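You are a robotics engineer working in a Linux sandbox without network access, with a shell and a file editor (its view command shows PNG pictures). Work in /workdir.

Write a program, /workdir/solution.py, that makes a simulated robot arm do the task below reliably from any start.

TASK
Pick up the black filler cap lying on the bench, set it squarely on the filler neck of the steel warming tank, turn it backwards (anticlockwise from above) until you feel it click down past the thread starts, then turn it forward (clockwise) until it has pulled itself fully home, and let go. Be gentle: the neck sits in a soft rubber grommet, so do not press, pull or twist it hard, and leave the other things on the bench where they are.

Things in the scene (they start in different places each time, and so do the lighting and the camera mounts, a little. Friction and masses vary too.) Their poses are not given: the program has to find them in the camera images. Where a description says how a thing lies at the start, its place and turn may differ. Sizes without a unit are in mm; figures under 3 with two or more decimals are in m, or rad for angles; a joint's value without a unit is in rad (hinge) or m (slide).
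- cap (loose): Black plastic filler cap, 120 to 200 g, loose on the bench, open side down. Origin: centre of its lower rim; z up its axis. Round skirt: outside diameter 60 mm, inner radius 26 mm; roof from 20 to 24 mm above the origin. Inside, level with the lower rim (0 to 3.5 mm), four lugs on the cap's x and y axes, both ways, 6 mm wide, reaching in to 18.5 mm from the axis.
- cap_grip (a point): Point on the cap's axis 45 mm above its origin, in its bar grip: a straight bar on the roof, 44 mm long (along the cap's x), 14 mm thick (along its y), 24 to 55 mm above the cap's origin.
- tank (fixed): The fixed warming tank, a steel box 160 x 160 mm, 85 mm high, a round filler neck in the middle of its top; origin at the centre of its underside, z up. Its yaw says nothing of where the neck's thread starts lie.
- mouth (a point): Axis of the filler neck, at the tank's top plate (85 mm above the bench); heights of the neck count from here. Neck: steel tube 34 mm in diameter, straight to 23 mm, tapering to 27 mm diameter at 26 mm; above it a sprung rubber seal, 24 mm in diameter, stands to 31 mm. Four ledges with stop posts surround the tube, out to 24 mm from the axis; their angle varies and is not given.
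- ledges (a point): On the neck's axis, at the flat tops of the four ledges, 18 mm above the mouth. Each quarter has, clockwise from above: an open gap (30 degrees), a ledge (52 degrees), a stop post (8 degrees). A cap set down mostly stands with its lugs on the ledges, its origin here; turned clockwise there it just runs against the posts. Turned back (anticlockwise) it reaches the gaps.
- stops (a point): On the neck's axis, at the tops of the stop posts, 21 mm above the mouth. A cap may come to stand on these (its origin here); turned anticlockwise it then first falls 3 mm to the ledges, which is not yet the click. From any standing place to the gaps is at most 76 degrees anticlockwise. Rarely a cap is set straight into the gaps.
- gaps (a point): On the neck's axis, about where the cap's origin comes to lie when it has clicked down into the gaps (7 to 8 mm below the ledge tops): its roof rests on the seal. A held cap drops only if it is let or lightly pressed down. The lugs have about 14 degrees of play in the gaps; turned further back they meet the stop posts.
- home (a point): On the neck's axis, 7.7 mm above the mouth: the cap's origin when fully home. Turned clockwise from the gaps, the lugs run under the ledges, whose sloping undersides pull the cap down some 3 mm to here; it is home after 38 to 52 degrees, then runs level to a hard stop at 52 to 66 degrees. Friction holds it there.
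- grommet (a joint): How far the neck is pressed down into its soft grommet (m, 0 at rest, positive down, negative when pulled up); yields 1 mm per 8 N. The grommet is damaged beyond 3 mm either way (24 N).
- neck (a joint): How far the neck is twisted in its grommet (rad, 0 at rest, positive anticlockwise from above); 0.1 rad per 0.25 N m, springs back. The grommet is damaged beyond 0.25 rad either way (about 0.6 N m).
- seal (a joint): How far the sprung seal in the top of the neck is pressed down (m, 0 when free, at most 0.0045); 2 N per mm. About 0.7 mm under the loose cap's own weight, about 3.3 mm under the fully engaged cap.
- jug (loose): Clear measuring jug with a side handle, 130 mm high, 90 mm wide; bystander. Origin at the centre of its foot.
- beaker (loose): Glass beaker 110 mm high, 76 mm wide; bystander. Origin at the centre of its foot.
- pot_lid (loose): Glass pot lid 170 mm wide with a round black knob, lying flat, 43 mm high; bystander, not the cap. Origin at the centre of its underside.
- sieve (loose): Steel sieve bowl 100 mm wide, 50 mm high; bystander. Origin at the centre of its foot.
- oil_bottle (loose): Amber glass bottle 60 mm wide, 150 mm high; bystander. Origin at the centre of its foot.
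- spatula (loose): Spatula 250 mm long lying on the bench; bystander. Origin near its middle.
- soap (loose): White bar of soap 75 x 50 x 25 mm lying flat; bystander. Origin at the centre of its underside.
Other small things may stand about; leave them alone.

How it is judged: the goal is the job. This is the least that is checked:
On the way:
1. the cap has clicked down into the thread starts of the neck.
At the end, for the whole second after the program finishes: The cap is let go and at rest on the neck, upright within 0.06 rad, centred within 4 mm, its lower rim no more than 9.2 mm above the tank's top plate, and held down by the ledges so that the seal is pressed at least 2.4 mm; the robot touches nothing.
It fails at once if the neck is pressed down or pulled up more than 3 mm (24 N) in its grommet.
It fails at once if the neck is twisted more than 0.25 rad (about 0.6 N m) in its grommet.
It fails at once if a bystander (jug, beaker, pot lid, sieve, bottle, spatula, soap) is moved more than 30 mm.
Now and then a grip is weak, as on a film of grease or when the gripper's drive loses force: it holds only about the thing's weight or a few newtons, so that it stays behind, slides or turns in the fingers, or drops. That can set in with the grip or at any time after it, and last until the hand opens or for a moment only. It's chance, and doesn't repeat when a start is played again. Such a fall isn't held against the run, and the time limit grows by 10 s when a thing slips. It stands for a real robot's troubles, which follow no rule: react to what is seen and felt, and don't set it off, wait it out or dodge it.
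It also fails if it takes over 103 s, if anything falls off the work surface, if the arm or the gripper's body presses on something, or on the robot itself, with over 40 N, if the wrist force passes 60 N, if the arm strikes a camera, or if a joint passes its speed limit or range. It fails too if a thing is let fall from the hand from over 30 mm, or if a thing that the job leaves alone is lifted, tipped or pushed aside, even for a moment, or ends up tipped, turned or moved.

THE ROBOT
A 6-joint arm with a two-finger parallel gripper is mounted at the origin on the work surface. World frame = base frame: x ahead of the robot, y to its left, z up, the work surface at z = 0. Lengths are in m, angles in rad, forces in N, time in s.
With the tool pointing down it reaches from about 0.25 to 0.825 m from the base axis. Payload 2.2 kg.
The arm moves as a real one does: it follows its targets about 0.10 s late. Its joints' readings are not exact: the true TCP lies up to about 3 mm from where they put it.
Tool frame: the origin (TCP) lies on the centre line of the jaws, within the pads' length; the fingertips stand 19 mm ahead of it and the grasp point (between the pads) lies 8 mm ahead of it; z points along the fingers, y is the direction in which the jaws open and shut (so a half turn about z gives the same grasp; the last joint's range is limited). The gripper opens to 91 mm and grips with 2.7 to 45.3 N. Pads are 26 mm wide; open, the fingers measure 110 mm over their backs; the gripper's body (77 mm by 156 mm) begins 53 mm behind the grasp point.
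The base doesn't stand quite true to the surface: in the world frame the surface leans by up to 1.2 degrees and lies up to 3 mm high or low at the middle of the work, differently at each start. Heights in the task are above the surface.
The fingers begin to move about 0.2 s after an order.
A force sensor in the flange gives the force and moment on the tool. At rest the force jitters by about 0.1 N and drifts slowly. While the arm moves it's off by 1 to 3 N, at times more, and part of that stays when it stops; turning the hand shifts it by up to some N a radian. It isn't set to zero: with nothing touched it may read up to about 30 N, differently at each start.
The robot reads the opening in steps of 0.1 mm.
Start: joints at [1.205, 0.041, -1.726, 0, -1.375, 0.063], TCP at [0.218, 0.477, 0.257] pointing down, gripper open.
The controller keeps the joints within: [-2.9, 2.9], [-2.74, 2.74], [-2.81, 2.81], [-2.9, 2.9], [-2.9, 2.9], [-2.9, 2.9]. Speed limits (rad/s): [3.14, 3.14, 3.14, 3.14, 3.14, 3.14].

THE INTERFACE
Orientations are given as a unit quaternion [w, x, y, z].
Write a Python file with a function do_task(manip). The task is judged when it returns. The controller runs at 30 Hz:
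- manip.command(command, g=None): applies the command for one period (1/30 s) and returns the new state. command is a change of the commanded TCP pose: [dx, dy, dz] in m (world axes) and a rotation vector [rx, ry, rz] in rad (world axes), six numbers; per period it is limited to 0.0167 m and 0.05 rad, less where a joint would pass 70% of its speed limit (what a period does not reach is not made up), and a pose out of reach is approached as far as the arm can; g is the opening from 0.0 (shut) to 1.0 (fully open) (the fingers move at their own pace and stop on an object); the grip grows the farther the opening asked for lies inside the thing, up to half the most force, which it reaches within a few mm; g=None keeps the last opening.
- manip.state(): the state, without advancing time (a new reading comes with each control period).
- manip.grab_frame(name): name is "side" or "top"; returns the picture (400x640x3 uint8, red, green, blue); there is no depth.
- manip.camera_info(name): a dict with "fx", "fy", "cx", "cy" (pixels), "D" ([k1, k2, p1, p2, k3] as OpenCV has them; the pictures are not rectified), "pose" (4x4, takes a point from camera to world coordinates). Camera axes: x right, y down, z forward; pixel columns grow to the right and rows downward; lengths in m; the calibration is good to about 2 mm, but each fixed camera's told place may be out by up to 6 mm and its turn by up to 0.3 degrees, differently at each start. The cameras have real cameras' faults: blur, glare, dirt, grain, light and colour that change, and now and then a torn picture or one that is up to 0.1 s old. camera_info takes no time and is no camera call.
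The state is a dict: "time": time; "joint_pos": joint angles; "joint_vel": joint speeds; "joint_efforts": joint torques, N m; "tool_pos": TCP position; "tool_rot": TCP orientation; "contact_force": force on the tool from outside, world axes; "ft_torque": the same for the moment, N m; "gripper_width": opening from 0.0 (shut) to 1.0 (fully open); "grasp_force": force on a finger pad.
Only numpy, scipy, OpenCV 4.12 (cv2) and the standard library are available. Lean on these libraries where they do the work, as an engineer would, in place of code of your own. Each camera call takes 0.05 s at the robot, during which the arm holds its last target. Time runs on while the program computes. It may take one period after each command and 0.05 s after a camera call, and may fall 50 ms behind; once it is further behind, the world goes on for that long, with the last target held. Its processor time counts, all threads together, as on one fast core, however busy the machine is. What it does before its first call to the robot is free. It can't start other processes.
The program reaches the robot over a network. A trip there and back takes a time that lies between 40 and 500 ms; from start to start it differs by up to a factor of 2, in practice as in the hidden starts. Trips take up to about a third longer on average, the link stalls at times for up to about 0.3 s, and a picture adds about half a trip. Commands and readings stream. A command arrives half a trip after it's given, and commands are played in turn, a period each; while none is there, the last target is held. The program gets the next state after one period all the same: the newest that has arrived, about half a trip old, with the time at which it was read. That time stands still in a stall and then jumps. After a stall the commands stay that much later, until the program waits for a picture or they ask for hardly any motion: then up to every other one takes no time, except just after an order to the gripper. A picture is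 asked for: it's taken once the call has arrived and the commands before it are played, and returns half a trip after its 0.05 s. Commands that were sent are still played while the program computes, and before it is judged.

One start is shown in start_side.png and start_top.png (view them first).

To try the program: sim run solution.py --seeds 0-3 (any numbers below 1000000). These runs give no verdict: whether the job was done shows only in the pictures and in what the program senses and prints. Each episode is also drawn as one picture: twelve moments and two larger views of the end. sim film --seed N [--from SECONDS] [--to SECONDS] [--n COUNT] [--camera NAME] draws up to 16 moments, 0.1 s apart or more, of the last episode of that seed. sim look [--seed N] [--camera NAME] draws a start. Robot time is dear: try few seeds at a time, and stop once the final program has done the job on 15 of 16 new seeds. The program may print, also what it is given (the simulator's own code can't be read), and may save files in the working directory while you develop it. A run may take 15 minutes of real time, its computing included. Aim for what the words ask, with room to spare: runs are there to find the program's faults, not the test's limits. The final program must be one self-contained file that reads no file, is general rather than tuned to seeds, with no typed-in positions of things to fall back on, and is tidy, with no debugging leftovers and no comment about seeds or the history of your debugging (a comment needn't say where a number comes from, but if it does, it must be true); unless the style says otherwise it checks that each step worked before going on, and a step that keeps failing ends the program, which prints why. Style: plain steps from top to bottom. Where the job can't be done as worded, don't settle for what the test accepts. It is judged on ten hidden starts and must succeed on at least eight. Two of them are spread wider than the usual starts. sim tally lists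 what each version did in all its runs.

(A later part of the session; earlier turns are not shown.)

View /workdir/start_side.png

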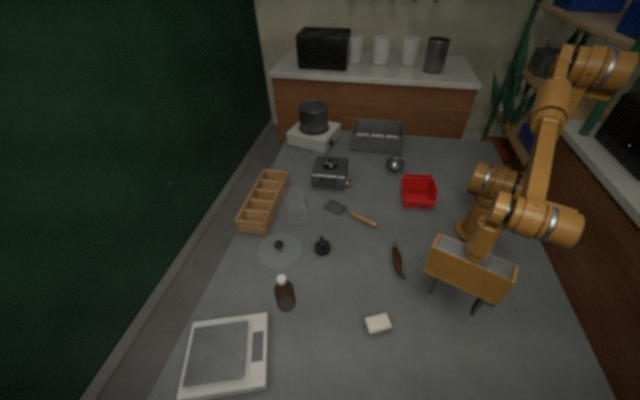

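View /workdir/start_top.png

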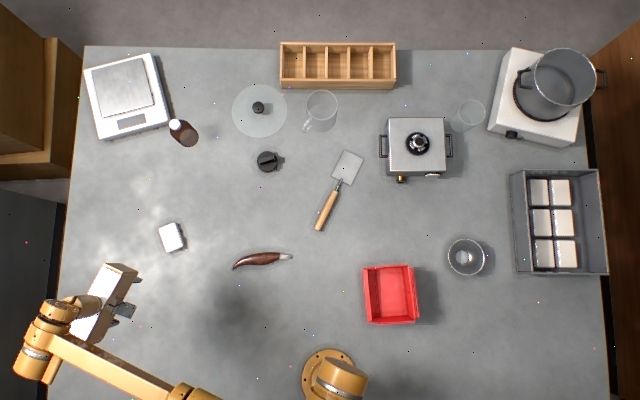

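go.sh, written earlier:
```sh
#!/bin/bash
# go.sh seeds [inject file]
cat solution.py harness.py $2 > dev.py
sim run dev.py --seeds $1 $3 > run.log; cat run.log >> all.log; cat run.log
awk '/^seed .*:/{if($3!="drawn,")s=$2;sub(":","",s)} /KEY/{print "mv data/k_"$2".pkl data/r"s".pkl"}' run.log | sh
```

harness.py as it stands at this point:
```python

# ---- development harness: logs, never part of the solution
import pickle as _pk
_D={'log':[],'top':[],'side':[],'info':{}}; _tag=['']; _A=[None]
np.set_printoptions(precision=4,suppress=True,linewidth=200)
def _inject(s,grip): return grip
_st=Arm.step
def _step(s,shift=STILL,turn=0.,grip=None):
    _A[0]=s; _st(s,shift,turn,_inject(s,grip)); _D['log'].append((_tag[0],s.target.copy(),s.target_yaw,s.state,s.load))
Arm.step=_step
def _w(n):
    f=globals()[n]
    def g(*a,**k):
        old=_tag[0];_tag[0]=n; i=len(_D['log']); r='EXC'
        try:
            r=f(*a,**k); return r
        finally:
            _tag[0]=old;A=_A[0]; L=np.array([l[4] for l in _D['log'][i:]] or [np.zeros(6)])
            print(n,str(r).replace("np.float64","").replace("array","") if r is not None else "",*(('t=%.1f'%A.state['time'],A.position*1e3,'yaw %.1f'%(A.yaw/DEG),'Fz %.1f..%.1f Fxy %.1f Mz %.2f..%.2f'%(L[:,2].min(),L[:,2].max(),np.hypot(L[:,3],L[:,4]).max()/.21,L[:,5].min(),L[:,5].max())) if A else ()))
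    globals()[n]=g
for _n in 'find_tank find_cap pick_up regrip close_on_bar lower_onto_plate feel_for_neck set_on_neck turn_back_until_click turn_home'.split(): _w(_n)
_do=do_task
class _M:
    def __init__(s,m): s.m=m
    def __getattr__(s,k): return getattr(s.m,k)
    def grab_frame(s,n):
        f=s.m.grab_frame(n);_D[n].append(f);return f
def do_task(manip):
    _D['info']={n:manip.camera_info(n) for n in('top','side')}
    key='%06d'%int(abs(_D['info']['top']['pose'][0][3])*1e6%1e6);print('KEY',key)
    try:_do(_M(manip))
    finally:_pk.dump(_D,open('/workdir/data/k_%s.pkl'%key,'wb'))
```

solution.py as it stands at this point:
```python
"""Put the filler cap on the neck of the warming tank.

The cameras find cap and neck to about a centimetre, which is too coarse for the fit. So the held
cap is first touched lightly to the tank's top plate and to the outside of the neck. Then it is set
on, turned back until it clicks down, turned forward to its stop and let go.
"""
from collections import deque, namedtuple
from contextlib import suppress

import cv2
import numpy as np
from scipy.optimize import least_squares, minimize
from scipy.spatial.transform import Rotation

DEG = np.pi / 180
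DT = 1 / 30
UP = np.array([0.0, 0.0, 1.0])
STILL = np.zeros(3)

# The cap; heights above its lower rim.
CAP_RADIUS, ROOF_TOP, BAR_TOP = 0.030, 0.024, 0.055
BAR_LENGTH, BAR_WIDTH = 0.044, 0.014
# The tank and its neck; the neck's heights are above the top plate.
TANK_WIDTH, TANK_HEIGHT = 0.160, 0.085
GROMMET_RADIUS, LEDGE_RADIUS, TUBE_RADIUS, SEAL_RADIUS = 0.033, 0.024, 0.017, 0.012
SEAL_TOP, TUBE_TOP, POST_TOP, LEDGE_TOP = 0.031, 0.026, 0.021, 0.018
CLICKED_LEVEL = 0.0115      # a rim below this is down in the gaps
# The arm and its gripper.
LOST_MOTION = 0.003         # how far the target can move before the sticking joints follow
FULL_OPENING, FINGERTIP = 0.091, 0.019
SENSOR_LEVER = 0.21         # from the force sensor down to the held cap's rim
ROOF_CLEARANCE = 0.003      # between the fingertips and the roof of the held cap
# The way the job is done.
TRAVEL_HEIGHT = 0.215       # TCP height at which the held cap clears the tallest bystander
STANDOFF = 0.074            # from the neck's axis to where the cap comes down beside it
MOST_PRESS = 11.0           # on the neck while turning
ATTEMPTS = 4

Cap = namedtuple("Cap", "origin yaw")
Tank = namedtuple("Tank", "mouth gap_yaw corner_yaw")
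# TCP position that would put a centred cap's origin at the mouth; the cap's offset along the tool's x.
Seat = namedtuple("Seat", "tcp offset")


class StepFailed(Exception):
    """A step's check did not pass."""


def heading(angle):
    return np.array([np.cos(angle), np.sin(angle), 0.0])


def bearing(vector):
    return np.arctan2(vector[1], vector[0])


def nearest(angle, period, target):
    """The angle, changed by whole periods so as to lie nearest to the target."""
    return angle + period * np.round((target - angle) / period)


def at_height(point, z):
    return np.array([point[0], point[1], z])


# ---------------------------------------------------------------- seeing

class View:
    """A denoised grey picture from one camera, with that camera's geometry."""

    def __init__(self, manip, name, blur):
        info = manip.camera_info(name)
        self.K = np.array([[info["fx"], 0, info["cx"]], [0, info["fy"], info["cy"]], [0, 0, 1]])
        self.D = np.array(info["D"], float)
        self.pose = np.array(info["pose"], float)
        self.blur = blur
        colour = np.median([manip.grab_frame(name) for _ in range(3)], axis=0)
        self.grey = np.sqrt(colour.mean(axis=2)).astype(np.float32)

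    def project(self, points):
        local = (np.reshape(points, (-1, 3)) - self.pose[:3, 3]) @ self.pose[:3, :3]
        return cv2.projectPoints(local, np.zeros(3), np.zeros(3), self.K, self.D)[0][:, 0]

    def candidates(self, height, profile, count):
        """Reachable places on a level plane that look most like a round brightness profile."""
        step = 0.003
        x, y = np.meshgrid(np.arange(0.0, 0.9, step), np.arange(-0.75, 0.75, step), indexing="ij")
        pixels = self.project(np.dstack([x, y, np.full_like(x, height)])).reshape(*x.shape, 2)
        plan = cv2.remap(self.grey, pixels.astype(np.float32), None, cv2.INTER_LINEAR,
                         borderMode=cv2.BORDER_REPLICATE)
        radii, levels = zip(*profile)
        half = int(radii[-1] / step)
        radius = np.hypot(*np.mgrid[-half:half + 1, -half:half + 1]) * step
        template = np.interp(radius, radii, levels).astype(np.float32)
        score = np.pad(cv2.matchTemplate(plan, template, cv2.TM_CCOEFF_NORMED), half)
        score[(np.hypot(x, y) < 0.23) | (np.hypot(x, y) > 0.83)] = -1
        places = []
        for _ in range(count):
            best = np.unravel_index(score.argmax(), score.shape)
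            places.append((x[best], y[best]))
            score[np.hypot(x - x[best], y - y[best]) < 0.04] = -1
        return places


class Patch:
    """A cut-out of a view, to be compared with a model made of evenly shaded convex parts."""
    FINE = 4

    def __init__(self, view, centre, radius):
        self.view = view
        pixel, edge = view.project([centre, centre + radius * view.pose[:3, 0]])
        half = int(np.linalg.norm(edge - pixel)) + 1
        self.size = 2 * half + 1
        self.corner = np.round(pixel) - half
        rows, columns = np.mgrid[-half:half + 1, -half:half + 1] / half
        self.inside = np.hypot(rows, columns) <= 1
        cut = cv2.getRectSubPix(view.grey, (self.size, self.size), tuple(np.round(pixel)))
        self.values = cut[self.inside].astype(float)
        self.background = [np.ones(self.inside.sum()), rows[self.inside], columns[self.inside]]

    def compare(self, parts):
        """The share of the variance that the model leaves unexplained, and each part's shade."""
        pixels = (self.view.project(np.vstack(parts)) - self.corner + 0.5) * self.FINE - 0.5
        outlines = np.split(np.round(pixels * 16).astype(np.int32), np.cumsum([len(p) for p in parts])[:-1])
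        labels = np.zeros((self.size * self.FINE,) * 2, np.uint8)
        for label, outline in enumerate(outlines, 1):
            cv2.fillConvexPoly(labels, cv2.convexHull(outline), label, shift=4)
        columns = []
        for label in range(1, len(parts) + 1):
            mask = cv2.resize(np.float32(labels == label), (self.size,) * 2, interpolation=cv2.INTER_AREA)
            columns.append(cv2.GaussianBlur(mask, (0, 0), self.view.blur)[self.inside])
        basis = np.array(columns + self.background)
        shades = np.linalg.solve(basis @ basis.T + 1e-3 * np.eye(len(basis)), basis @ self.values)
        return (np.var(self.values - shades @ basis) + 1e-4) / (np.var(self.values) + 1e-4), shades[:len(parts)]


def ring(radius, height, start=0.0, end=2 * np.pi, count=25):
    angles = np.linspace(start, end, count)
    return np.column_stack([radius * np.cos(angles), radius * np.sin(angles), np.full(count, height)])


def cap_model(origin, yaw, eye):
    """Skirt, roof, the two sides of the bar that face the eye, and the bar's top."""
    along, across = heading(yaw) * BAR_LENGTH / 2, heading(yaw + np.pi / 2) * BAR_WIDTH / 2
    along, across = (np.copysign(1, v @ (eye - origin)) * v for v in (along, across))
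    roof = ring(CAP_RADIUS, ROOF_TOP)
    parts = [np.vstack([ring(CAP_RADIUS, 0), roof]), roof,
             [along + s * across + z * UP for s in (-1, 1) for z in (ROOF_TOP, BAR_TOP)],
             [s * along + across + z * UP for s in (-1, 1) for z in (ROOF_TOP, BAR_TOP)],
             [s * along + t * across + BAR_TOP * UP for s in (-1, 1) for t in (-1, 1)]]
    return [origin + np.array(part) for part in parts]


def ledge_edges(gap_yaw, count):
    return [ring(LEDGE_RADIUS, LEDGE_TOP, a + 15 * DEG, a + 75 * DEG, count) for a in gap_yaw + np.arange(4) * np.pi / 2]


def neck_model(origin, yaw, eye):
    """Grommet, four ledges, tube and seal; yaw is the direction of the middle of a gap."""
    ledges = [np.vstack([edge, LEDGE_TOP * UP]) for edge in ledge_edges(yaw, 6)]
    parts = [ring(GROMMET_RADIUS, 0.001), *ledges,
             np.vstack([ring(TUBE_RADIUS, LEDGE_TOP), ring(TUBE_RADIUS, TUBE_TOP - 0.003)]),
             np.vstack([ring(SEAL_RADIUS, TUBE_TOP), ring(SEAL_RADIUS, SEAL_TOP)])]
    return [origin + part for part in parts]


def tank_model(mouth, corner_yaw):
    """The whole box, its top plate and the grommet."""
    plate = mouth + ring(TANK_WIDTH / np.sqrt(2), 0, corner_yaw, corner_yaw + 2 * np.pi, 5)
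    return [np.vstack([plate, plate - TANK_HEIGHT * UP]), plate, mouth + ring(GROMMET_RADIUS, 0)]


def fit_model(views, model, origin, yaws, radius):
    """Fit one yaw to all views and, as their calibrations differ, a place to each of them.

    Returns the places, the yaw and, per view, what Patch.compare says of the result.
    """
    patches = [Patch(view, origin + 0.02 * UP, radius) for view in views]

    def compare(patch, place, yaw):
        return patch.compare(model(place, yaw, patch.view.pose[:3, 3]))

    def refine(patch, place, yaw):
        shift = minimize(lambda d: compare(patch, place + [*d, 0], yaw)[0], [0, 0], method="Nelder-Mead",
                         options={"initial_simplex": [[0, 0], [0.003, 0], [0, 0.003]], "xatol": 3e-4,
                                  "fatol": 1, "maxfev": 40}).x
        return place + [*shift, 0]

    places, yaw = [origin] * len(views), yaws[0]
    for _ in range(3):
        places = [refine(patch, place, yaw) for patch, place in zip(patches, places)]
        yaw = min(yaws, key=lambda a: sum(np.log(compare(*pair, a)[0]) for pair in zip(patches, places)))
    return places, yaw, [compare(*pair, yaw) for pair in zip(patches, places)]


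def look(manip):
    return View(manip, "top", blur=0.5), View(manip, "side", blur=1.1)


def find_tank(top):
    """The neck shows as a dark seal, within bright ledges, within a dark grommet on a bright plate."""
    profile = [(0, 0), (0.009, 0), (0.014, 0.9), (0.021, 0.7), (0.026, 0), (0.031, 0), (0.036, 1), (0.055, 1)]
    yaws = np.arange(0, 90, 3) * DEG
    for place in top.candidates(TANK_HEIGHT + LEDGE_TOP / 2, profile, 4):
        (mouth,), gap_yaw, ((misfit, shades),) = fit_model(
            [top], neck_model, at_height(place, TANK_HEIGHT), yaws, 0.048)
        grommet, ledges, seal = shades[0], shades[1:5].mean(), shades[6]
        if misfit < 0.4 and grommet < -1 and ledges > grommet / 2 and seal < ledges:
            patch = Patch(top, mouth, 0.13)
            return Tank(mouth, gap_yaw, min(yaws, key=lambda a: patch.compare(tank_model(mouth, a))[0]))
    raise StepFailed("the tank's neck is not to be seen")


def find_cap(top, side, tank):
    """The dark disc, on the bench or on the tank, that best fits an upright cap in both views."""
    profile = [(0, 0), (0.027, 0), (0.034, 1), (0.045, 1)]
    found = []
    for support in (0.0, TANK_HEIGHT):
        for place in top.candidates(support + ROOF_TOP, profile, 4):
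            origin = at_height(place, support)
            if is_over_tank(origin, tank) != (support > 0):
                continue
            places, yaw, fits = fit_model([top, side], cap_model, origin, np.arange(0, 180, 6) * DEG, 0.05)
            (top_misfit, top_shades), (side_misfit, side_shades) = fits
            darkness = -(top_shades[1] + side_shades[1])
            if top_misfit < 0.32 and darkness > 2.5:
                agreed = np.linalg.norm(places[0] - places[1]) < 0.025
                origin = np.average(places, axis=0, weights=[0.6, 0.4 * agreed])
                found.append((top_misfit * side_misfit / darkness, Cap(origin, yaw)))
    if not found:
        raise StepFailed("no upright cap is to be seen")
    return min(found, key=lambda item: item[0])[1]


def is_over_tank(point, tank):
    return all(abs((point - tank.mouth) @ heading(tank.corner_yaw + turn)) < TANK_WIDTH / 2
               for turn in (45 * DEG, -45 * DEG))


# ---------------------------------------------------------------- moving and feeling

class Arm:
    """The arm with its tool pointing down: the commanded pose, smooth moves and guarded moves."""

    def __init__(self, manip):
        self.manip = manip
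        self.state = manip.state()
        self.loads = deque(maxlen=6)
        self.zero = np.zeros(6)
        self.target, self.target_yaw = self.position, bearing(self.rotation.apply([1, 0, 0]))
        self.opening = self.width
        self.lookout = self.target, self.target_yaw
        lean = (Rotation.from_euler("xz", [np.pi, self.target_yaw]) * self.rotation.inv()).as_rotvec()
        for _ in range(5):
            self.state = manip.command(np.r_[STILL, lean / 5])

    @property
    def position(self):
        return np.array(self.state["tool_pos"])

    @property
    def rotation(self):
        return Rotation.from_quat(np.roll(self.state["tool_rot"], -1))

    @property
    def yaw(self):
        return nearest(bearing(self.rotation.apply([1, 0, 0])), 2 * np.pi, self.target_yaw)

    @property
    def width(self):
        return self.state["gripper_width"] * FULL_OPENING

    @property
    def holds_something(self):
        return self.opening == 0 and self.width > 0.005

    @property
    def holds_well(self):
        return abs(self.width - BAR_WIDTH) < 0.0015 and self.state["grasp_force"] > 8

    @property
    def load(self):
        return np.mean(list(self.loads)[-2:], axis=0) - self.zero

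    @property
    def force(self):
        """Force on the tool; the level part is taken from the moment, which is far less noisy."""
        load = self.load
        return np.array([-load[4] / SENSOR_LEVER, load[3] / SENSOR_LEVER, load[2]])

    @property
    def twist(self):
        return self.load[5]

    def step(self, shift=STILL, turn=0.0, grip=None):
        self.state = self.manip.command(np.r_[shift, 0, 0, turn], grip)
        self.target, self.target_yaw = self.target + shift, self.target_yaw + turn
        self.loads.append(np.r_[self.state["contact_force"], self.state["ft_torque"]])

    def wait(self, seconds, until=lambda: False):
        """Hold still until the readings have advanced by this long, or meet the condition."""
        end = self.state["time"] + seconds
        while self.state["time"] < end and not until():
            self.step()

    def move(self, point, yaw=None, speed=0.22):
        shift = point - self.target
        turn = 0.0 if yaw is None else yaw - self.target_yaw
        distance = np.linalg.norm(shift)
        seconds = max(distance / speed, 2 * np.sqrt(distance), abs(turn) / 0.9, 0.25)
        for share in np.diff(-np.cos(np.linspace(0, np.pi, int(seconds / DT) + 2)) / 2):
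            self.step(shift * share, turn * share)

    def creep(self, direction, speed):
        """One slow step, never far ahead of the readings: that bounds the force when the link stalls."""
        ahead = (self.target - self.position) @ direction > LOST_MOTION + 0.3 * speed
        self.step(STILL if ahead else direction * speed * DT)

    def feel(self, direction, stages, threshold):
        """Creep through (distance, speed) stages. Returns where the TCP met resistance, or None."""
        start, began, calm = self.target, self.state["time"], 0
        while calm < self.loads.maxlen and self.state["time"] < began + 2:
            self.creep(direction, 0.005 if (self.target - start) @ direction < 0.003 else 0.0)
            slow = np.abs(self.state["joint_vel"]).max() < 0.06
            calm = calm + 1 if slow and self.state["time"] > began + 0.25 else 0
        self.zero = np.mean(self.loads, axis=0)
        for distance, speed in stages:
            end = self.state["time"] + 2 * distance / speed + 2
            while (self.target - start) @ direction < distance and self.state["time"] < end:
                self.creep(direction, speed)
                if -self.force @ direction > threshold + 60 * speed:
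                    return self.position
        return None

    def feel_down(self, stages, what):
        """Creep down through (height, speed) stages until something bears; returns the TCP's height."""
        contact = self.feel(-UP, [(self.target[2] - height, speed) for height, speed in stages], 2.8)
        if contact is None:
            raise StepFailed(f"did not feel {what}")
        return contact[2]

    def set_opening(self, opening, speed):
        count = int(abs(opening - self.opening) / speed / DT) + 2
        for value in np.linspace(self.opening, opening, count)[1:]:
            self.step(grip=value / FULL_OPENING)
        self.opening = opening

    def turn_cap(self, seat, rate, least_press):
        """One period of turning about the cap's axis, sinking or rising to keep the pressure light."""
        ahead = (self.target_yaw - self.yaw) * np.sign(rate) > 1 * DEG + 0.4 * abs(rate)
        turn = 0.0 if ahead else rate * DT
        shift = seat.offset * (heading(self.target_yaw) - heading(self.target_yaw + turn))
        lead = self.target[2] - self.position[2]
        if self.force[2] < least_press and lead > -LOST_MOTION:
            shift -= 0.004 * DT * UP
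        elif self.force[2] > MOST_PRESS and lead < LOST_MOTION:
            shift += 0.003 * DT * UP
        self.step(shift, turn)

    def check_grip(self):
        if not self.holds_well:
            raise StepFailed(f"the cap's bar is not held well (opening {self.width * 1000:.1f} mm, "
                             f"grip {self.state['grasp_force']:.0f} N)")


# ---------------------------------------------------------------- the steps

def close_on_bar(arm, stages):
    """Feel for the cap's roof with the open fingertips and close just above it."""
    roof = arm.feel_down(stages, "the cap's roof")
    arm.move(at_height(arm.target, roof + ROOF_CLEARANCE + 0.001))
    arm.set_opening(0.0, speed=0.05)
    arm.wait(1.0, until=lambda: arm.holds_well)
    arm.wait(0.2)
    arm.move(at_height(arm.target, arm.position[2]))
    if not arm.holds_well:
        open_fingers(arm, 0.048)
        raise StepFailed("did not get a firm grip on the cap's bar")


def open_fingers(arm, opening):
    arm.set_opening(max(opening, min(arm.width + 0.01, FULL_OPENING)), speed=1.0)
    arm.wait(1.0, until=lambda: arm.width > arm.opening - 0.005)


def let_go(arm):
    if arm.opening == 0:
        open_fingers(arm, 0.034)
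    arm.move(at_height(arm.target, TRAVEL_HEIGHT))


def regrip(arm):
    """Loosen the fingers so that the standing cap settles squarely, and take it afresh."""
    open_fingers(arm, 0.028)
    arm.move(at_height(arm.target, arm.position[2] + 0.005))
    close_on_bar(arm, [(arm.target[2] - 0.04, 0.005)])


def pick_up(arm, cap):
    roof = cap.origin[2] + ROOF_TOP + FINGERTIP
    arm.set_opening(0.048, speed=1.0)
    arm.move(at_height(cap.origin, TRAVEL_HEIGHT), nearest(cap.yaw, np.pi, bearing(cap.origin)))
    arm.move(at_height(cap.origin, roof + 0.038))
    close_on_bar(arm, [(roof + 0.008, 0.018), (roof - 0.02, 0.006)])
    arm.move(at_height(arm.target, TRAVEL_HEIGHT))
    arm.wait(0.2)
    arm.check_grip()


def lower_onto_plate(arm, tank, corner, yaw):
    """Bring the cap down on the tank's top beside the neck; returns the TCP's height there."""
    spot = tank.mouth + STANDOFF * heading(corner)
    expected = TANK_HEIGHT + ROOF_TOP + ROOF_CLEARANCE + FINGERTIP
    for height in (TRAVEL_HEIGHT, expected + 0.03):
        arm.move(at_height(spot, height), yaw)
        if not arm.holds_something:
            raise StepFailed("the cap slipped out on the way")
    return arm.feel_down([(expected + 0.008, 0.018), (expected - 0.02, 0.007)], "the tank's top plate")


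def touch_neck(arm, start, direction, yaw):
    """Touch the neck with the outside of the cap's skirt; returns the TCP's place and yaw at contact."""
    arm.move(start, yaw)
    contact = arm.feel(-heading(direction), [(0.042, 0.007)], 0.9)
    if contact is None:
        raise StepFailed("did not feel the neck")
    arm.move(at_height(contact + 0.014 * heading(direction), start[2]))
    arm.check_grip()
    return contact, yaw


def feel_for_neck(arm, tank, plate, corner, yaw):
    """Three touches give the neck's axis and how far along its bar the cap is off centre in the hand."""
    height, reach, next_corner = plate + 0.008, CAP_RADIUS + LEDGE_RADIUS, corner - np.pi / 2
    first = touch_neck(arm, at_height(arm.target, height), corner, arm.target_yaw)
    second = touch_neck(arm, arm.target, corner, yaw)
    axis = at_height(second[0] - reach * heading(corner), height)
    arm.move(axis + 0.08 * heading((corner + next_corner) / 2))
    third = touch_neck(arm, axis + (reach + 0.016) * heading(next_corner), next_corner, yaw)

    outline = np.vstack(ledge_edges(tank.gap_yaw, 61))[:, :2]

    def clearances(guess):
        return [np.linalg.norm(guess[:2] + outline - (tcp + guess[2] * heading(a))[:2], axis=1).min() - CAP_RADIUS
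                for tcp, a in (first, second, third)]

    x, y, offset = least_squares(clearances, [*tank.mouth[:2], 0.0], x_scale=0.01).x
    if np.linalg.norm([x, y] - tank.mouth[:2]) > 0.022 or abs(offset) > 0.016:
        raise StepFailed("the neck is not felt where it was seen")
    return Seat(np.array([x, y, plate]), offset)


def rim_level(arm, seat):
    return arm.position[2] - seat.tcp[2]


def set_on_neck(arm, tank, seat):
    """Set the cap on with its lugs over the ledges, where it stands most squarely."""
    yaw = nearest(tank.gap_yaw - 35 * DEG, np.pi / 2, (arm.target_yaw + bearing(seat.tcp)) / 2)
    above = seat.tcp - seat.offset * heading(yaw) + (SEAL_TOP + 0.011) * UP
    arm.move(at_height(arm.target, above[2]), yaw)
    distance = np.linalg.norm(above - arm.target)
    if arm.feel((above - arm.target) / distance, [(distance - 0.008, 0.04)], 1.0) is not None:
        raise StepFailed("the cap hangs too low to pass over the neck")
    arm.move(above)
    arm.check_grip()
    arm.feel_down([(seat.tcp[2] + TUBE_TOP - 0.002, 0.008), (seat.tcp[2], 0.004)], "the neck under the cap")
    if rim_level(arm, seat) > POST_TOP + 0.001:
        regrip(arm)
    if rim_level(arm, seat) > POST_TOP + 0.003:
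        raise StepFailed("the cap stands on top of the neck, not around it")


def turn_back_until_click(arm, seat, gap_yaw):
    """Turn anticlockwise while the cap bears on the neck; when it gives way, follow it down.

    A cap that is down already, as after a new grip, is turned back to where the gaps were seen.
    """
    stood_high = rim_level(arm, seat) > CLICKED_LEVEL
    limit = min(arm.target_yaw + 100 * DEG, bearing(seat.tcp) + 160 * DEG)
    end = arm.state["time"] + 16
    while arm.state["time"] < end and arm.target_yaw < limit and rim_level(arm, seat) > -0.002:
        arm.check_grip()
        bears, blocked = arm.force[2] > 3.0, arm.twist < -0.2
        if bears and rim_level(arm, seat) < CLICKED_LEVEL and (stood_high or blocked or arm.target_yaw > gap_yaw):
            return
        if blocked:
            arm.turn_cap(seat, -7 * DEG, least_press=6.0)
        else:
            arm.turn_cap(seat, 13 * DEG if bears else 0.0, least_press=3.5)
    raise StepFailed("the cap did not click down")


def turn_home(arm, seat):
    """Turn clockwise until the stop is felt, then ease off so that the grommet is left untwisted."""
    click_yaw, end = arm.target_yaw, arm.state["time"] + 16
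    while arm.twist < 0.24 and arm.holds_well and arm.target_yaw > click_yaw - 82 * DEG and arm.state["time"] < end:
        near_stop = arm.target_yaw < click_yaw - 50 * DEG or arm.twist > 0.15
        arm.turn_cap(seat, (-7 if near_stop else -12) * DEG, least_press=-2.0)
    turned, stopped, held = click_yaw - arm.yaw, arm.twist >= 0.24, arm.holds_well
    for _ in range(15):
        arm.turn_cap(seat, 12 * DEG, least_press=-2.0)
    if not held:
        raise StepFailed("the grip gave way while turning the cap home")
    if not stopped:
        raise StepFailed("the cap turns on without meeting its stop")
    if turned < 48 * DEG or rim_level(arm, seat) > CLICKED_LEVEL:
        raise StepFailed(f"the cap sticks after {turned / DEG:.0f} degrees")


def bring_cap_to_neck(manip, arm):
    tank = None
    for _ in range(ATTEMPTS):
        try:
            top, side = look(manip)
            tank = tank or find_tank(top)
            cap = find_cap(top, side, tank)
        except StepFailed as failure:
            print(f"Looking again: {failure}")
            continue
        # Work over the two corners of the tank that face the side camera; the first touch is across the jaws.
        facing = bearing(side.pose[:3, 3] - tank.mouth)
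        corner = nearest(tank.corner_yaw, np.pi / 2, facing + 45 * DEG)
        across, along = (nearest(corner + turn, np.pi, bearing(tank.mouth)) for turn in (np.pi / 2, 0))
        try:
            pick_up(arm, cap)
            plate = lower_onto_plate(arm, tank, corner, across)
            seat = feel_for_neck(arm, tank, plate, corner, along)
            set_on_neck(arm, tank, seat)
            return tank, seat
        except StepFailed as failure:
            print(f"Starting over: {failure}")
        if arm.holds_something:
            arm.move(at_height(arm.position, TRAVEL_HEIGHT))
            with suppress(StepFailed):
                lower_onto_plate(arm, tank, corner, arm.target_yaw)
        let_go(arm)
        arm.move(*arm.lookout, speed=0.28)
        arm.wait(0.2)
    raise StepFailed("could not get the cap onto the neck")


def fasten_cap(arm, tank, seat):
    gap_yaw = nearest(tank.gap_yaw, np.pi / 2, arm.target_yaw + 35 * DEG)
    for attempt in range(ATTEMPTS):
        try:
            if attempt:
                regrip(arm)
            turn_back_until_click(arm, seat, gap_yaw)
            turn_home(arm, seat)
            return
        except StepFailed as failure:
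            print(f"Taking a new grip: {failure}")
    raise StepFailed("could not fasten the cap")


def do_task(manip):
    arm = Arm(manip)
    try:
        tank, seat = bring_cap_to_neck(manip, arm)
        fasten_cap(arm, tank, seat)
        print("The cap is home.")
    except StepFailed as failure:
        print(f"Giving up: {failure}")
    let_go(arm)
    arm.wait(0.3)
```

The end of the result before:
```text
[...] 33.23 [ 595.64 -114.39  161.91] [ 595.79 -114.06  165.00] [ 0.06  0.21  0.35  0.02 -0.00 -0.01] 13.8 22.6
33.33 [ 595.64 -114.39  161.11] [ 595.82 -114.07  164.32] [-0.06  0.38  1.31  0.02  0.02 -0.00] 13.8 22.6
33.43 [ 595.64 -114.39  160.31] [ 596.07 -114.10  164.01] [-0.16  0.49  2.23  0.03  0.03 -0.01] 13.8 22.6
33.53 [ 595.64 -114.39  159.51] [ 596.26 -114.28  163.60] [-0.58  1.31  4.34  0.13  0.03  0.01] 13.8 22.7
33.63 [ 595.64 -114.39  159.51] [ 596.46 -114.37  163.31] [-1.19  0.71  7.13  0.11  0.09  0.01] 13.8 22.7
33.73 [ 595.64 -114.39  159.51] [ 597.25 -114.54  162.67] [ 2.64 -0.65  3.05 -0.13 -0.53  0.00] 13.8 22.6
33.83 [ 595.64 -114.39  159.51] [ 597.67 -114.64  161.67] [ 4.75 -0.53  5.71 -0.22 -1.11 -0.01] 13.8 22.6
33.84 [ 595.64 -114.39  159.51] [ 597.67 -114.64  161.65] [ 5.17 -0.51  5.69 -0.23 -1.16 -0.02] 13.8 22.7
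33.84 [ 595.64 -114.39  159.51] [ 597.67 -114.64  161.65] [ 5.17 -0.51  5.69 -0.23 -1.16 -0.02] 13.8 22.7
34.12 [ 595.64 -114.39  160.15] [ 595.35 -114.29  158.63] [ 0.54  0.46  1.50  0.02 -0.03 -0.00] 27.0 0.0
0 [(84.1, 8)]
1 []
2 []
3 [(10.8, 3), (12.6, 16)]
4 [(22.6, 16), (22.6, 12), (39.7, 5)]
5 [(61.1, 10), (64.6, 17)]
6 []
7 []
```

```bash
cd /workdir; python3 - <<'E'
s=open('solution.py').read()
def rep(a,b):
    global s
    assert s.count(a)==1,(s.count(a),a)
    s=s.replace(a,b)
rep("LOST_MOTION = 0.003         # how far the target can move before the sticking joints follow","LOST_MOTION = 0.008         # in contact, the target must reverse by about this before the joints follow")
rep('''        self.zero = np.zeros(6)
''','''        self.zero = np.zeros(6)
        self.idle_torques = []
''')
rep('''        return self.load[5]
''','''        """Torque against a clockwise turn: the last joint's, less what it takes to turn it in the air.

        The force sensor's own figure drifts too much with the hand's angle.
        """
        torque, friction = self.state["joint_efforts"][5], np.median(self.idle_torques)
        return torque - np.clip(torque, -friction, friction)
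''')
rep('''            self.step(shift * share, turn * share)
''','''            self.step(shift * share, turn * share)
            if 0.1 < abs(self.state["joint_vel"][5]) < 0.45:
                self.idle_torques.append(abs(self.state["joint_efforts"][5]))
''')
rep("> LOST_MOTION + 0.3 * speed","> 0.002 + 0.3 * speed")
rep('''            shift -= 0.004 * DT * UP
''','''            shift -= max(0.004 * DT, lead / 4) * UP
''')
rep("shift += 0.003 * DT * UP","shift += 0.004 * DT * UP")
rep('''    def check_grip(self):
''','''    def check_not_lost(self):
        if not self.holds_something:
            raise StepFailed("the cap has slipped out of the hand")

    def check_grip(self):
''')
s=s[:s.index('def close_on_bar')]+'''def open_fingers(arm, opening):
    arm.set_opening(max(opening, min(arm.width + 0.008, FULL_OPENING)), speed=1.0)
    arm.wait(1.0, until=lambda: arm.width > arm.opening - 0.004)


def close_on_bar(arm, stages):
    """Feel for the cap's roof with the open fingertips, get clear of it and close just above it."""
    roof = arm.feel_down(stages, "the cap's roof")
    arm.move(at_height(arm.target, roof + LOST_MOTION))
    arm.move(at_height(arm.target, roof + ROOF_CLEARANCE))
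    arm.wait(0.2)
    arm.set_opening(0.0, speed=0.05)
    arm.wait(1.0, until=lambda: arm.holds_well)
    arm.move(at_height(arm.target, arm.position[2]))
    if not arm.holds_well:
        open_fingers(arm, 0.028)
        raise StepFailed("did not get a firm grip on the cap's bar")


def let_go(arm):
    if arm.opening == 0:
        open_fingers(arm, 0.034)
    arm.move(at_height(arm.target, TRAVEL_HEIGHT))


def regrip(arm, place):
    """Loosen the fingers so that the standing cap settles squarely, and take it afresh at this place."""
    open_fingers(arm, 0.028)
    arm.move(at_height(place, arm.position[2] + 0.006))
    arm.wait(0.3)
    close_on_bar(arm, [(arm.target[2] - 0.05, 0.004)])


def pick_up(arm, cap):
    """Lift the cap by its bar; returns the TCP height at which it should stand on the tank's top."""
    roof = cap.origin[2] + ROOF_TOP + FINGERTIP
    approach_speed = 0.018 if cap.origin[2] < TANK_HEIGHT / 2 else 0.007
    arm.set_opening(0.048, speed=1.0)
    arm.move(at_height(cap.origin, TRAVEL_HEIGHT), nearest(cap.yaw, np.pi, bearing(cap.origin)))
    arm.move(at_height(cap.origin, roof + 0.04))
    close_on_bar(arm, [(roof + 0.008, approach_speed), (roof - 0.02, 0.006)])
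    grip_height = arm.position[2]
    arm.move(at_height(arm.target, TRAVEL_HEIGHT))
    arm.wait(0.2)
    arm.check_not_lost()
    return grip_height - cap.origin[2] + TANK_HEIGHT


def lower_onto_plate(arm, spot, yaw, expected):
    """Bring the cap down on the tank's top beside the neck; returns the TCP's height there."""
    for point in (at_height(spot, TRAVEL_HEIGHT), at_height(spot, expected + 0.028)):
        arm.move(point, yaw)
        arm.check_not_lost()
    plate = arm.feel_down([(expected + 0.005, 0.016), (expected - 0.022, 0.006)], "the tank's top plate")
    arm.check_not_lost()
    return plate


def touch_neck(arm, start, direction, yaw):
    """Touch the neck with the outside of the cap's skirt; returns the TCP's place and yaw at contact."""
    arm.move(start, yaw)
    contact = arm.feel(-heading(direction), [(0.042, 0.006)], 0.9)
    if contact is None:
        raise StepFailed("did not feel the neck")
    arm.move(at_height(contact + 0.014 * heading(direction), start[2]))
    arm.check_grip()
    return contact, yaw


def feel_for_neck(arm, tank, plate, corner, yaw):
    """Three touches give the neck's axis and how far along its bar the cap is off centre in the hand."""
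    height, reach, next_corner = plate + 0.009, CAP_RADIUS + LEDGE_RADIUS, corner - np.pi / 2
    first = touch_neck(arm, at_height(arm.target, height), corner, arm.target_yaw)
    second = touch_neck(arm, arm.target, corner, yaw)
    axis = at_height(second[0] - reach * heading(corner), height)
    arm.move(axis + 0.08 * heading((corner + next_corner) / 2))
    third = touch_neck(arm, axis + (reach + 0.016) * heading(next_corner), next_corner, yaw)

    outline = np.vstack(ledge_edges(tank.gap_yaw, 61))[:, :2]

    def clearances(guess):
        return [np.linalg.norm(guess[:2] + outline - (tcp + guess[2] * heading(a))[:2], axis=1).min() - CAP_RADIUS
                for tcp, a in (first, second, third)]

    x, y, offset = least_squares(clearances, [*tank.mouth[:2], 0.0], x_scale=0.01).x
    if np.linalg.norm([x, y] - tank.mouth[:2]) > 0.022 or abs(offset) > 0.016:
        raise StepFailed("the neck is not felt where it was seen")
    return Seat(np.array([x, y, plate]), offset)


def rim_level(arm, seat):
    return arm.position[2] - seat.tcp[2]


def regrip_on_neck(arm, seat):
    seat.offset = 0.0
    regrip(arm, seat.tcp)


def set_on_neck(arm, tank, seat):
    """Set the cap on with its lugs over the ledges, where it stands most squarely."""
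    yaw = nearest(tank.gap_yaw - TURN_BACK, np.pi / 2, (arm.target_yaw + bearing(seat.tcp)) / 2)
    above = seat.tcp - seat.offset * heading(yaw) + (SEAL_TOP + 0.01) * UP
    arm.move(at_height(arm.target, above[2]), yaw)
    distance = np.linalg.norm(above - arm.target)
    if arm.feel((above - arm.target) / distance, [(distance - 0.008, 0.04)], 1.0) is not None:
        raise StepFailed("the cap hangs too low to pass over the neck")
    arm.check_not_lost()
    arm.move(above)
    stages = [(TUBE_TOP - 0.002, 0.006), (LEDGE_TOP, 0.004), (-0.01, 0.003)]
    arm.feel_down([(seat.tcp[2] + level, speed) for level, speed in stages], "the neck under the cap")
    if abs(rim_level(arm, seat) - LEDGE_TOP) > 0.0045 or abs(seat.offset) > 0.007 or not arm.holds_well:
        regrip_on_neck(arm, seat)
    if rim_level(arm, seat) > LEDGE_TOP + 0.0045:
        raise StepFailed("the cap stands on top of the neck, not around it")


def turn_back_until_click(arm, seat, gap_yaw):
    """Turn anticlockwise while the cap bears on the neck; when it gives way, follow it down.

    A cap that is down already, as after a new grip, is turned back to where the gaps were seen.
    """
    stood_high = rim_level(arm, seat) > CLICKED_LEVEL
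    limit = min(arm.target_yaw + 100 * DEG, bearing(seat.tcp) + 160 * DEG)
    end = arm.state["time"] + 16
    while arm.state["time"] < end and arm.target_yaw < limit:
        arm.check_grip()
        bears, blocked = arm.force[2] > 3.2, arm.twist < -0.2
        if bears and rim_level(arm, seat) < CLICKED_LEVEL and (stood_high or blocked or arm.target_yaw > gap_yaw):
            return
        if blocked:
            arm.turn_cap(seat, -7 * DEG, least_press=7.0)
        else:
            arm.turn_cap(seat, 12 * DEG if bears else 0.0, least_press=3.7)
    raise StepFailed("the cap did not click down")


def turn_home(arm, seat):
    """Turn clockwise until the stop is felt, then ease off so that the grommet is left untwisted.

    Only lugs that have run under the ledges can turn this far at this depth.
    """
    click_yaw, end = arm.target_yaw, arm.state["time"] + 16
    while (arm.twist < STOP_TORQUE and arm.holds_well and arm.target_yaw > click_yaw - 78 * DEG
           and arm.state["time"] < end):
        near_stop = arm.target_yaw < click_yaw - 52 * DEG or arm.twist > STOP_TORQUE / 2
        arm.turn_cap(seat, (-7 if near_stop else -13) * DEG, least_press=-2.0)
    turned, stopped, held = click_yaw - arm.yaw, arm.twist >= STOP_TORQUE, arm.holds_well
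    for _ in range(15):
        arm.turn_cap(seat, 12 * DEG, least_press=-2.0)
    if not held:
        raise StepFailed("the grip gave way while turning the cap home")
    if not stopped:
        raise StepFailed("the cap turns on without meeting its stop")
    if turned < 52 * DEG or rim_level(arm, seat) > CLICKED_LEVEL:
        raise StepFailed(f"the cap sticks after {turned / DEG:.0f} degrees")


def locate(manip, tank):
    """Look for the cap, and for the tank unless it is known."""
    for _ in range(ATTEMPTS):
        top, side = View(manip, "top", blur=0.5), View(manip, "side", blur=1.1)
        try:
            tank = tank or find_tank(top)
            return tank, find_cap(top, side, tank)
        except StepFailed as failure:
            print(f"Looking again: {failure}")
    raise StepFailed("could not find the tank and an upright cap")


def bring_cap_to_neck(manip, arm):
    tank, cap = locate(manip, None)
    # Work over the tank's two corners that face the side camera; the first touch is across the jaws.
    facing = bearing(np.array(manip.camera_info("side")["pose"])[:3, 3] - tank.mouth)
    corner = nearest(tank.corner_yaw, np.pi / 2, facing + 45 * DEG)
    across, along = (nearest(corner + turn, np.pi, bearing(tank.mouth)) for turn in (np.pi / 2, 0))
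    for attempt in range(ATTEMPTS):
        suspect_grip = arm.holds_something
        if suspect_grip:
            arm.move(at_height(arm.position, TRAVEL_HEIGHT))
        elif attempt:
            let_go(arm)
            arm.move(*arm.lookout, speed=0.28)
            tank, cap = locate(manip, tank)
        try:
            if not suspect_grip:
                expected = pick_up(arm, cap)
            plate = lower_onto_plate(arm, tank.mouth + STANDOFF * heading(corner), across, expected)
            if suspect_grip or plate > expected + 0.006 or not arm.holds_well:
                regrip(arm, arm.target)
                plate = arm.position[2]
            seat = feel_for_neck(arm, tank, plate, corner, along)
            set_on_neck(arm, tank, seat)
            return tank, seat
        except StepFailed as failure:
            print(f"Starting over: {failure}")
    raise StepFailed("could not get the cap onto the neck")


def fasten_cap(arm, tank, seat):
    gap_yaw = nearest(tank.gap_yaw, np.pi / 2, arm.target_yaw + TURN_BACK)
    for attempt in range(ATTEMPTS):
        try:
            if attempt:
                regrip_on_neck(arm, seat)
            turn_back_until_click(arm, seat, gap_yaw)
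            turn_home(arm, seat)
            return
        except StepFailed as failure:
            print(f"Taking a new grip: {failure}")
    raise StepFailed("could not fasten the cap")


'''+s[s.index('def do_task'):]
rep('''def look(manip):
    return View(manip, "top", blur=0.5), View(manip, "side", blur=1.1)


''','')
rep("from contextlib import suppress\n","from dataclasses import dataclass\n")
rep('''# TCP position that would put a centred cap's origin at the mouth; the cap's offset along the tool's x.
Seat = namedtuple("Seat", "tcp offset")
''','''

@dataclass
class Seat:
    """The neck as it was felt."""
    tcp: np.ndarray         # TCP position that would put a centred cap's origin at the mouth
    offset: float           # the cap's axis from the TCP, along the tool's x
''')
rep("ATTEMPTS = 4","TURN_BACK = 33 * DEG        # from where the lugs are set down to the middle of the gaps\nSTOP_TORQUE = 0.22\nATTEMPTS = 4")
open('solution.py','w').write(s)
h=open('harness.py').read()
h=h.replace("s.state,s.load))","s.state,np.r_[s.load[:5],s.twist if s.idle_torques and _tag[0].startswith('turn') else s.load[5]]))")
open('harness.py','w').write(h)
E
./go.sh 4-5; ./go.sh 8-13
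```

```text
seed 4: ran (66.73 s, 0.71 s of it while the program computed)
  peaks (forces smoothed over 0.04 s; joint_speed as a share of its limit): {'wrist_N': 11.05, 'joint_speed': 0.52}
  printed:
    KEY 282461
    find_tank Tank(mouth=([ 0.5993, -0.1177,  0.085 ]), gap_yaw=(0.4188790204786391), corner_yaw=(0.3665191429188092))
    find_cap Cap(origin=([0.6086, 0.0964, 0.    ]), yaw=(2.303834612632515))
    close_on_bar  t=11.9 [608.376   96.5057  49.0483] yaw -48.0 Fz -3.8..10.7 Fxy 2.5 Mz -0.06..0.00
    pick_up 0.1340483013195397 t=13.0 [609.8888  96.8    212.8141] yaw -48.0 Fz -4.2..10.7 Fxy 2.5 Mz -0.10..0.00
    lower_onto_plate 0.14252519864356286 t=16.8 [573.0647 -48.2774 142.5252] yaw 21.0 Fz -3.6..6.6 Fxy 1.0 Mz -0.08..0.02
    close_on_bar  t=24.1 [572.8218 -48.2208 134.8609] yaw 21.0 Fz -0.6..8.1 Fxy 2.4 Mz -0.02..0.01
    regrip  t=24.1 [572.8218 -48.2208 134.8609] yaw 21.0 Fz -0.6..12.3 Fxy 2.4 Mz -0.02..0.03
    feel_for_neck Seat(tcp=([ 0.6064, -0.1161,  0.1349]), offset=(0.00739278900677222)) t=36.1 [653.2124 -91.2053 145.2297] yaw -69.0 Fz -3.1..1.4 Fxy 6.7 Mz -0.04..0.09
    close_on_bar  t=51.0 [ 606.4606 -115.6592  151.8589] yaw -9.0 Fz -1.7..8.0 Fxy 2.6 Mz -0.02..0.03
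    regrip  t=51.0 [ 606.4606 -115.6592  151.8589] yaw -9.0 Fz -1.7..8.0 Fxy 2.6 Mz -0.02..0.03
    set_on_neck  t=51.0 [ 606.4606 -115.6592  151.8589] yaw -9.0 Fz -2.3..8.0 Fxy 7.3 Mz -0.08..0.11
    turn_back_until_click  t=57.0 [ 606.6529 -115.8692  141.4203] yaw 25.0 Fz -3.1..10.2 Fxy 3.0 Mz -0.07..0.01
    turn_home  t=63.8 [ 607.4541 -116.1285  140.5153] yaw -40.4 Fz 3.9..7.0 Fxy 4.3 Mz 0.00..0.27
    The cap is home.
seed 5: ran (54.48 s, 0.71 s of it while the program computed)
  peaks (forces smoothed over 0.04 s; joint_speed as a share of its limit): {'wrist_N': 14.89, 'joint_speed': 0.62}
  printed:
    KEY 274722
    find_tank Tank(mouth=([ 0.5467, -0.0544,  0.085 ]), gap_yaw=(0.3665191429188092), corner_yaw=(0.6283185307179586))
    find_cap Cap(origin=([0.458 , 0.1954, 0.    ]), yaw=(2.827433388230814))
    close_on_bar  t=11.1 [458.2183 195.5257  49.3859] yaw -18.0 Fz -3.2..15.4 Fxy 3.8 Mz -0.06..0.11
    pick_up 0.13438590627817376 t=12.1 [459.7064 196.2235 209.5186] yaw -18.0 Fz -3.3..15.4 Fxy 3.8 Mz -0.06..0.35
    lower_onto_plate 0.1313253454205654 t=17.6 [503.6337   5.7777 131.3253] yaw 36.0 Fz -2.9..3.7 Fxy 1.0 Mz -0.03..0.33
    feel_for_neck Seat(tcp=([ 0.5508, -0.0543,  0.1313]), offset=(0.0012786882747848813)) t=30.8 [593.2845 -21.7023 141.6194] yaw -54.0 Fz -1.3..10.5 Fxy 8.4 Mz -0.60..0.04
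    set_on_neck  t=40.1 [549.8918 -53.9988 147.109 ] yaw -12.0 Fz -1.1..3.3 Fxy 5.9 Mz -0.05..0.29
    turn_back_until_click  t=45.1 [549.8378 -54.3652 137.9946] yaw 21.6 Fz -0.8..9.2 Fxy 1.6 Mz -0.04..0.00
    turn_home  t=51.5 [549.8348 -53.1961 136.1955] yaw -41.8 Fz 3.8..7.9 Fxy 2.5 Mz 0.00..0.28
    The cap is home.
seed 4 drawn, picture: /workdir/pics/film_23_4.png
seed 5 drawn, picture: /workdir/pics/film_23_5.png
2 run
seed 8: ran (54.25 s, 0.78 s of it while the program computed)
  peaks (forces smoothed over 0.04 s; joint_speed as a share of its limit): {'wrist_N': 13.35, 'joint_speed': 0.56}
  printed:
    KEY 306287
    find_tank Tank(mouth=([ 0.5363, -0.1288,  0.085 ]), gap_yaw=(1.413716694115407), corner_yaw=(1.0995574287564276))
    find_cap Cap(origin=([0.4509, 0.1356, 0.    ]), yaw=(2.4085543677521746))
    close_on_bar  t=11.2 [451.0333 135.916   47.0858] yaw -42.1 Fz -1.0..13.3 Fxy 2.8 Mz -0.03..0.07
    pick_up 0.13208575371587492 t=12.3 [452.2062 136.3298 187.6544] yaw -42.1 Fz -2.9..13.3 Fxy 2.8 Mz -0.05..0.07
    lower_onto_plate 0.13245109070772124 t=18.1 [470.7621 -94.7854 132.4511] yaw 63.0 Fz -2.9..4.0 Fxy 1.3 Mz -0.04..0.02
    feel_for_neck Seat(tcp=([ 0.5378, -0.125 ,  0.1325]), offset=(-0.0015696872463147706)) t=31.7 [563.5214 -77.9789 142.5163] yaw -26.9 Fz -1.6..6.7 Fxy 6.6 Mz -0.05..0.03
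    set_on_neck  t=40.1 [ 539.1914 -125.7854  148.8778] yaw -42.0 Fz -1.7..3.0 Fxy 6.7 Mz -0.05..0.03
    turn_back_until_click  t=45.0 [ 539.5968 -124.8612  139.7836] yaw -10.4 Fz -0.1..7.9 Fxy 1.5 Mz -0.03..0.00
    turn_home  t=51.4 [ 538.2065 -126.3887  138.5055] yaw -72.8 Fz -2.7..5.8 Fxy 2.4 Mz 0.00..0.28
    The cap is home.
seed 9: ran (56.25 s, 0.75 s of it while the program computed)
  peaks (forces smoothed over 0.04 s; joint_speed as a share of its limit): {'wrist_N': 14.9, 'joint_speed': 0.48}
  printed:
    KEY 294240
    find_tank Tank(mouth=([ 0.659 , -0.1746,  0.085 ]), gap_yaw=(0.6806784082777885), corner_yaw=(1.0995574287564276))
    find_cap Cap(origin=([0.4819, 0.1371, 0.    ]), yaw=(0.3141592653589793))
    close_on_bar  t=11.7 [481.9272 137.3525  46.4436] yaw 18.0 Fz -5.9..14.8 Fxy 3.9 Mz -0.09..0.11
    pick_up 0.13144357704099324 t=12.7 [483.7625 138.0293 210.82  ] yaw 18.0 Fz -6.2..14.8 Fxy 3.9 Mz -0.09..0.11
    lower_onto_plate 0.13145159700660478 t=17.8 [ 593.2449 -140.7507  131.4516] yaw 63.0 Fz -3.0..3.5 Fxy 0.7 Mz -0.09..0.02
    feel_for_neck Seat(tcp=([ 0.6545, -0.1756,  0.1315]), offset=(-0.004184367209618688)) t=32.6 [ 682.658  -129.5758  141.4557] yaw -26.9 Fz -1.3..10.8 Fxy 6.9 Mz -0.04..0.13
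    set_on_neck  t=41.5 [ 659.1458 -174.468   147.6343] yaw 6.0 Fz -1.4..3.0 Fxy 4.9 Mz -0.03..0.02
    turn_back_until_click  t=46.9 [ 658.1463 -172.3875  138.5444] yaw 42.0 Fz -0.4..11.9 Fxy 2.1 Mz -0.06..0.00
    turn_home  t=53.3 [ 657.9895 -175.3081  136.2437] yaw -20.7 Fz 3.6..12.2 Fxy 6.3 Mz 0.00..0.28
    The cap is home.
seed 10: ran (54.38 s, 0.72 s of it while the program computed)
  peaks (forces smoothed over 0.04 s; joint_speed as a share of its limit): {'wrist_N': 11.87, 'joint_speed': 0.44}
  printed:
    KEY 320990
    find_tank Tank(mouth=([ 0.5317, -0.1638,  0.085 ]), gap_yaw=(1.5184364492350666), corner_yaw=(0.47123889803846897))
    find_cap Cap(origin=([0.4718, 0.2893, 0.    ]), yaw=(0.6283185307179586))
    close_on_bar  t=10.4 [472.2021 289.5489  51.9102] yaw 36.0 Fz -0.8..12.7 Fxy 3.7 Mz -0.02..0.10
    pick_up 0.1369101808772208 t=11.4 [473.2063 290.4124 209.5621] yaw 36.0 Fz -4.0..12.7 Fxy 3.7 Mz -0.02..0.25
    lower_onto_plate 0.13392191894223696 t=17.5 [498.3006 -97.5114 133.9219] yaw 27.0 Fz -2.5..3.3 Fxy 0.9 Mz -0.07..0.03
    feel_for_neck Seat(tcp=([ 0.5349, -0.1638,  0.1339]), offset=(-0.0005932110098743356)) t=31.3 [ 582.8098 -139.7732  144.2695] yaw -62.9 Fz -1.2..11.2 Fxy 8.3 Mz -0.45..0.04
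    set_on_neck  t=40.1 [ 535.6414 -164.0931  150.0362] yaw -36.0 Fz -1.3..3.0 Fxy 6.4 Mz -0.06..0.09
    turn_back_until_click  t=44.9 [ 535.8514 -163.3301  141.2073] yaw -3.2 Fz -0.3..10.3 Fxy 2.5 Mz -0.05..0.00
    turn_home  t=51.4 [ 535.0781 -164.1323  139.4807] yaw -66.7 Fz 2.6..6.8 Fxy 1.6 Mz 0.00..0.27
    The cap is home.
seed 11: ran (67.58 s, 0.67 s of it while the program computed)
  peaks (forces smoothed over 0.04 s; joint_speed as a share of its limit): {'wrist_N': 21.49, 'joint_speed': 0.44}
  printed:
    KEY 259831
    find_tank Tank(mouth=([ 0.4954, -0.1491,  0.085 ]), gap_yaw=(0.2617993877991494), corner_yaw=(0.3665191429188092))
    find_cap Cap(origin=([0.4472, 0.1303, 0.    ]), yaw=(0.10471975511965978))
    close_on_bar  t=11.7 [447.0487 130.6922  42.8143] yaw 6.0 Fz -4.8..15.4 Fxy 4.6 Mz -0.09..0.08
    pick_up 0.12781430373645444 t=12.7 [448.8782 131.3703 213.14  ] yaw 6.0 Fz -5.2..15.4 Fxy 4.6 Mz -0.09..0.08
    lower_onto_plate 0.12597071836194826 t=17.6 [469.0624 -79.5838 125.9707] yaw 21.0 Fz -2.4..4.6 Fxy 1.1 Mz -0.01..0.02
    feel_for_neck EXC t=20.7 [473.866  -92.7025 135.4229] yaw 21.0 Fz -0.5..10.4 Fxy 4.1 Mz -0.01..0.04
    Starting over: the cap's bar is not held well (opening 14.1 mm, grip 8 N)
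    lower_onto_plate 0.13925598906168932 t=23.8 [469.1975 -79.6636 139.256 ] yaw 21.0 Fz -1.0..4.0 Fxy 0.5 Mz -0.01..0.02
    close_on_bar  t=31.1 [469.234  -79.621  130.4681] yaw 21.0 Fz -0.6..8.0 Fxy 1.1 Mz -0.01..0.02
    regrip  t=31.1 [469.234  -79.621  130.4681] yaw 21.0 Fz -0.6..22.1 Fxy 3.8 Mz -0.02..0.02
    feel_for_neck Seat(tcp=([ 0.5049, -0.1482,  0.1305]), offset=(0.004406883650408674)) t=43.0 [ 552.998  -125.2759  140.681 ] yaw -69.0 Fz -1.5..1.5 Fxy 8.3 Mz -0.09..0.03
    set_on_neck  t=51.8 [ 501.0996 -146.7708  148.0672] yaw -18.0 Fz -1.4..3.1 Fxy 4.0 Mz -0.02..0.07
    turn_back_until_click  t=57.3 [ 501.001  -149.3106  139.4693] yaw 19.2 Fz -0.6..11.5 Fxy 2.5 Mz -0.07..0.00
    turn_home  t=64.5 [ 501.8618 -145.2847  136.9904] yaw -50.5 Fz 3.4..8.2 Fxy 3.3 Mz 0.00..0.30
    The cap is home.
seed 12: ran (56.66 s, 0.72 s of it while the program computed)
  peaks (forces smoothed over 0.04 s; joint_speed as a share of its limit): {'wrist_N': 11.45, 'joint_speed': 0.44}
  printed:
    KEY 264816
    find_tank Tank(mouth=([ 0.6222, -0.194 ,  0.085 ]), gap_yaw=(0.3665191429188092), corner_yaw=(0.47123889803846897))
    find_cap Cap(origin=([0.6088, 0.2546, 0.    ]), yaw=(0.20943951023931956))
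    close_on_bar  t=12.2 [608.7385 254.8683  46.8537] yaw 12.0 Fz -3.2..10.4 Fxy 2.9 Mz -0.08..0.04
    pick_up 0.13185370724061574 t=13.2 [609.7705 255.3848 200.2779] yaw 12.0 Fz -4.0..10.4 Fxy 2.9 Mz -0.30..0.04
    lower_onto_plate 0.13526936213421395 t=18.2 [ 588.7067 -127.793   135.2694] yaw 27.0 Fz -3.4..4.2 Fxy 0.7 Mz -0.08..0.05
    feel_for_neck Seat(tcp=([ 0.6234, -0.1964,  0.1353]), offset=(0.0016168215780666003)) t=32.8 [ 669.8943 -170.9484  145.5151] yaw -63.0 Fz -1.3..11.3 Fxy 6.6 Mz -0.05..0.48
    set_on_neck  t=41.7 [ 622.1545 -195.8239  153.2304] yaw -12.0 Fz -1.4..3.3 Fxy 6.8 Mz -0.28..0.06
    turn_back_until_click  t=46.8 [ 622.1734 -196.715   144.6413] yaw 23.6 Fz -0.8..9.4 Fxy 1.1 Mz -0.07..0.00
    turn_home  t=53.6 [ 622.0736 -195.2871  142.427 ] yaw -41.7 Fz 3.5..7.8 Fxy 3.0 Mz 0.00..0.27
    The cap is home.
seed 13: ran (55.53 s, 0.77 s of it while the program computed)
  peaks (forces smoothed over 0.04 s; joint_speed as a share of its limit): {'wrist_N': 11.24, 'joint_speed': 0.44}
  printed:
    KEY 315524
    find_tank Tank(mouth=([ 0.6298, -0.2357,  0.085 ]), gap_yaw=(0.3141592653589793), corner_yaw=(0.5759586531581288))
    find_cap Cap(origin=([0.5314, 0.203 , 0.    ]), yaw=(0.4188790204786391))
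    close_on_bar  t=10.9 [531.1475 203.164   48.0648] yaw 24.0 Fz -2.8..10.9 Fxy 3.3 Mz -0.47..0.10
    pick_up 0.13306476575592857 t=12.0 [533.0812 204.055  208.3009] yaw 24.0 Fz -3.7..10.9 Fxy 3.3 Mz -0.47..0.10
    lower_onto_plate 0.1301622954704355 t=17.9 [ 589.6966 -173.4654  130.1623] yaw 33.0 Fz -3.9..3.8 Fxy 0.7 Mz -0.05..0.08
    feel_for_neck Seat(tcp=([ 0.6266, -0.2376,  0.1302]), offset=(4.593485855307361e-05)) t=32.9 [ 671.5264 -208.2224  140.3863] yaw -56.9 Fz -1.1..9.0 Fxy 7.7 Mz -0.08..0.13
    set_on_neck  t=41.9 [ 626.9334 -237.3651  146.4643] yaw -15.0 Fz -1.8..3.1 Fxy 6.1 Mz -0.20..0.03
    turn_back_until_click  t=46.5 [ 626.9524 -236.7177  138.3076] yaw 15.4 Fz 0.2..9.5 Fxy 2.0 Mz -0.04..0.00
    turn_home  t=52.7 [ 626.6683 -237.3217  136.7966] yaw -45.6 Fz -2.2..5.6 Fxy 2.2 Mz 0.00..0.26
    The cap is home.
seed 8 drawn, picture: /workdir/pics/film_29_8.png
seed 9 drawn, picture: /workdir/pics/film_29_9.png
seed 10 drawn, picture: /workdir/pics/film_29_10.png
seed 11 drawn, picture: /workdir/pics/film_29_11.png
seed 12 drawn, picture: /workdir/pics/film_29_12.png
seed 13 drawn, picture: /workdir/pics/film_29_13.png
6 run
```

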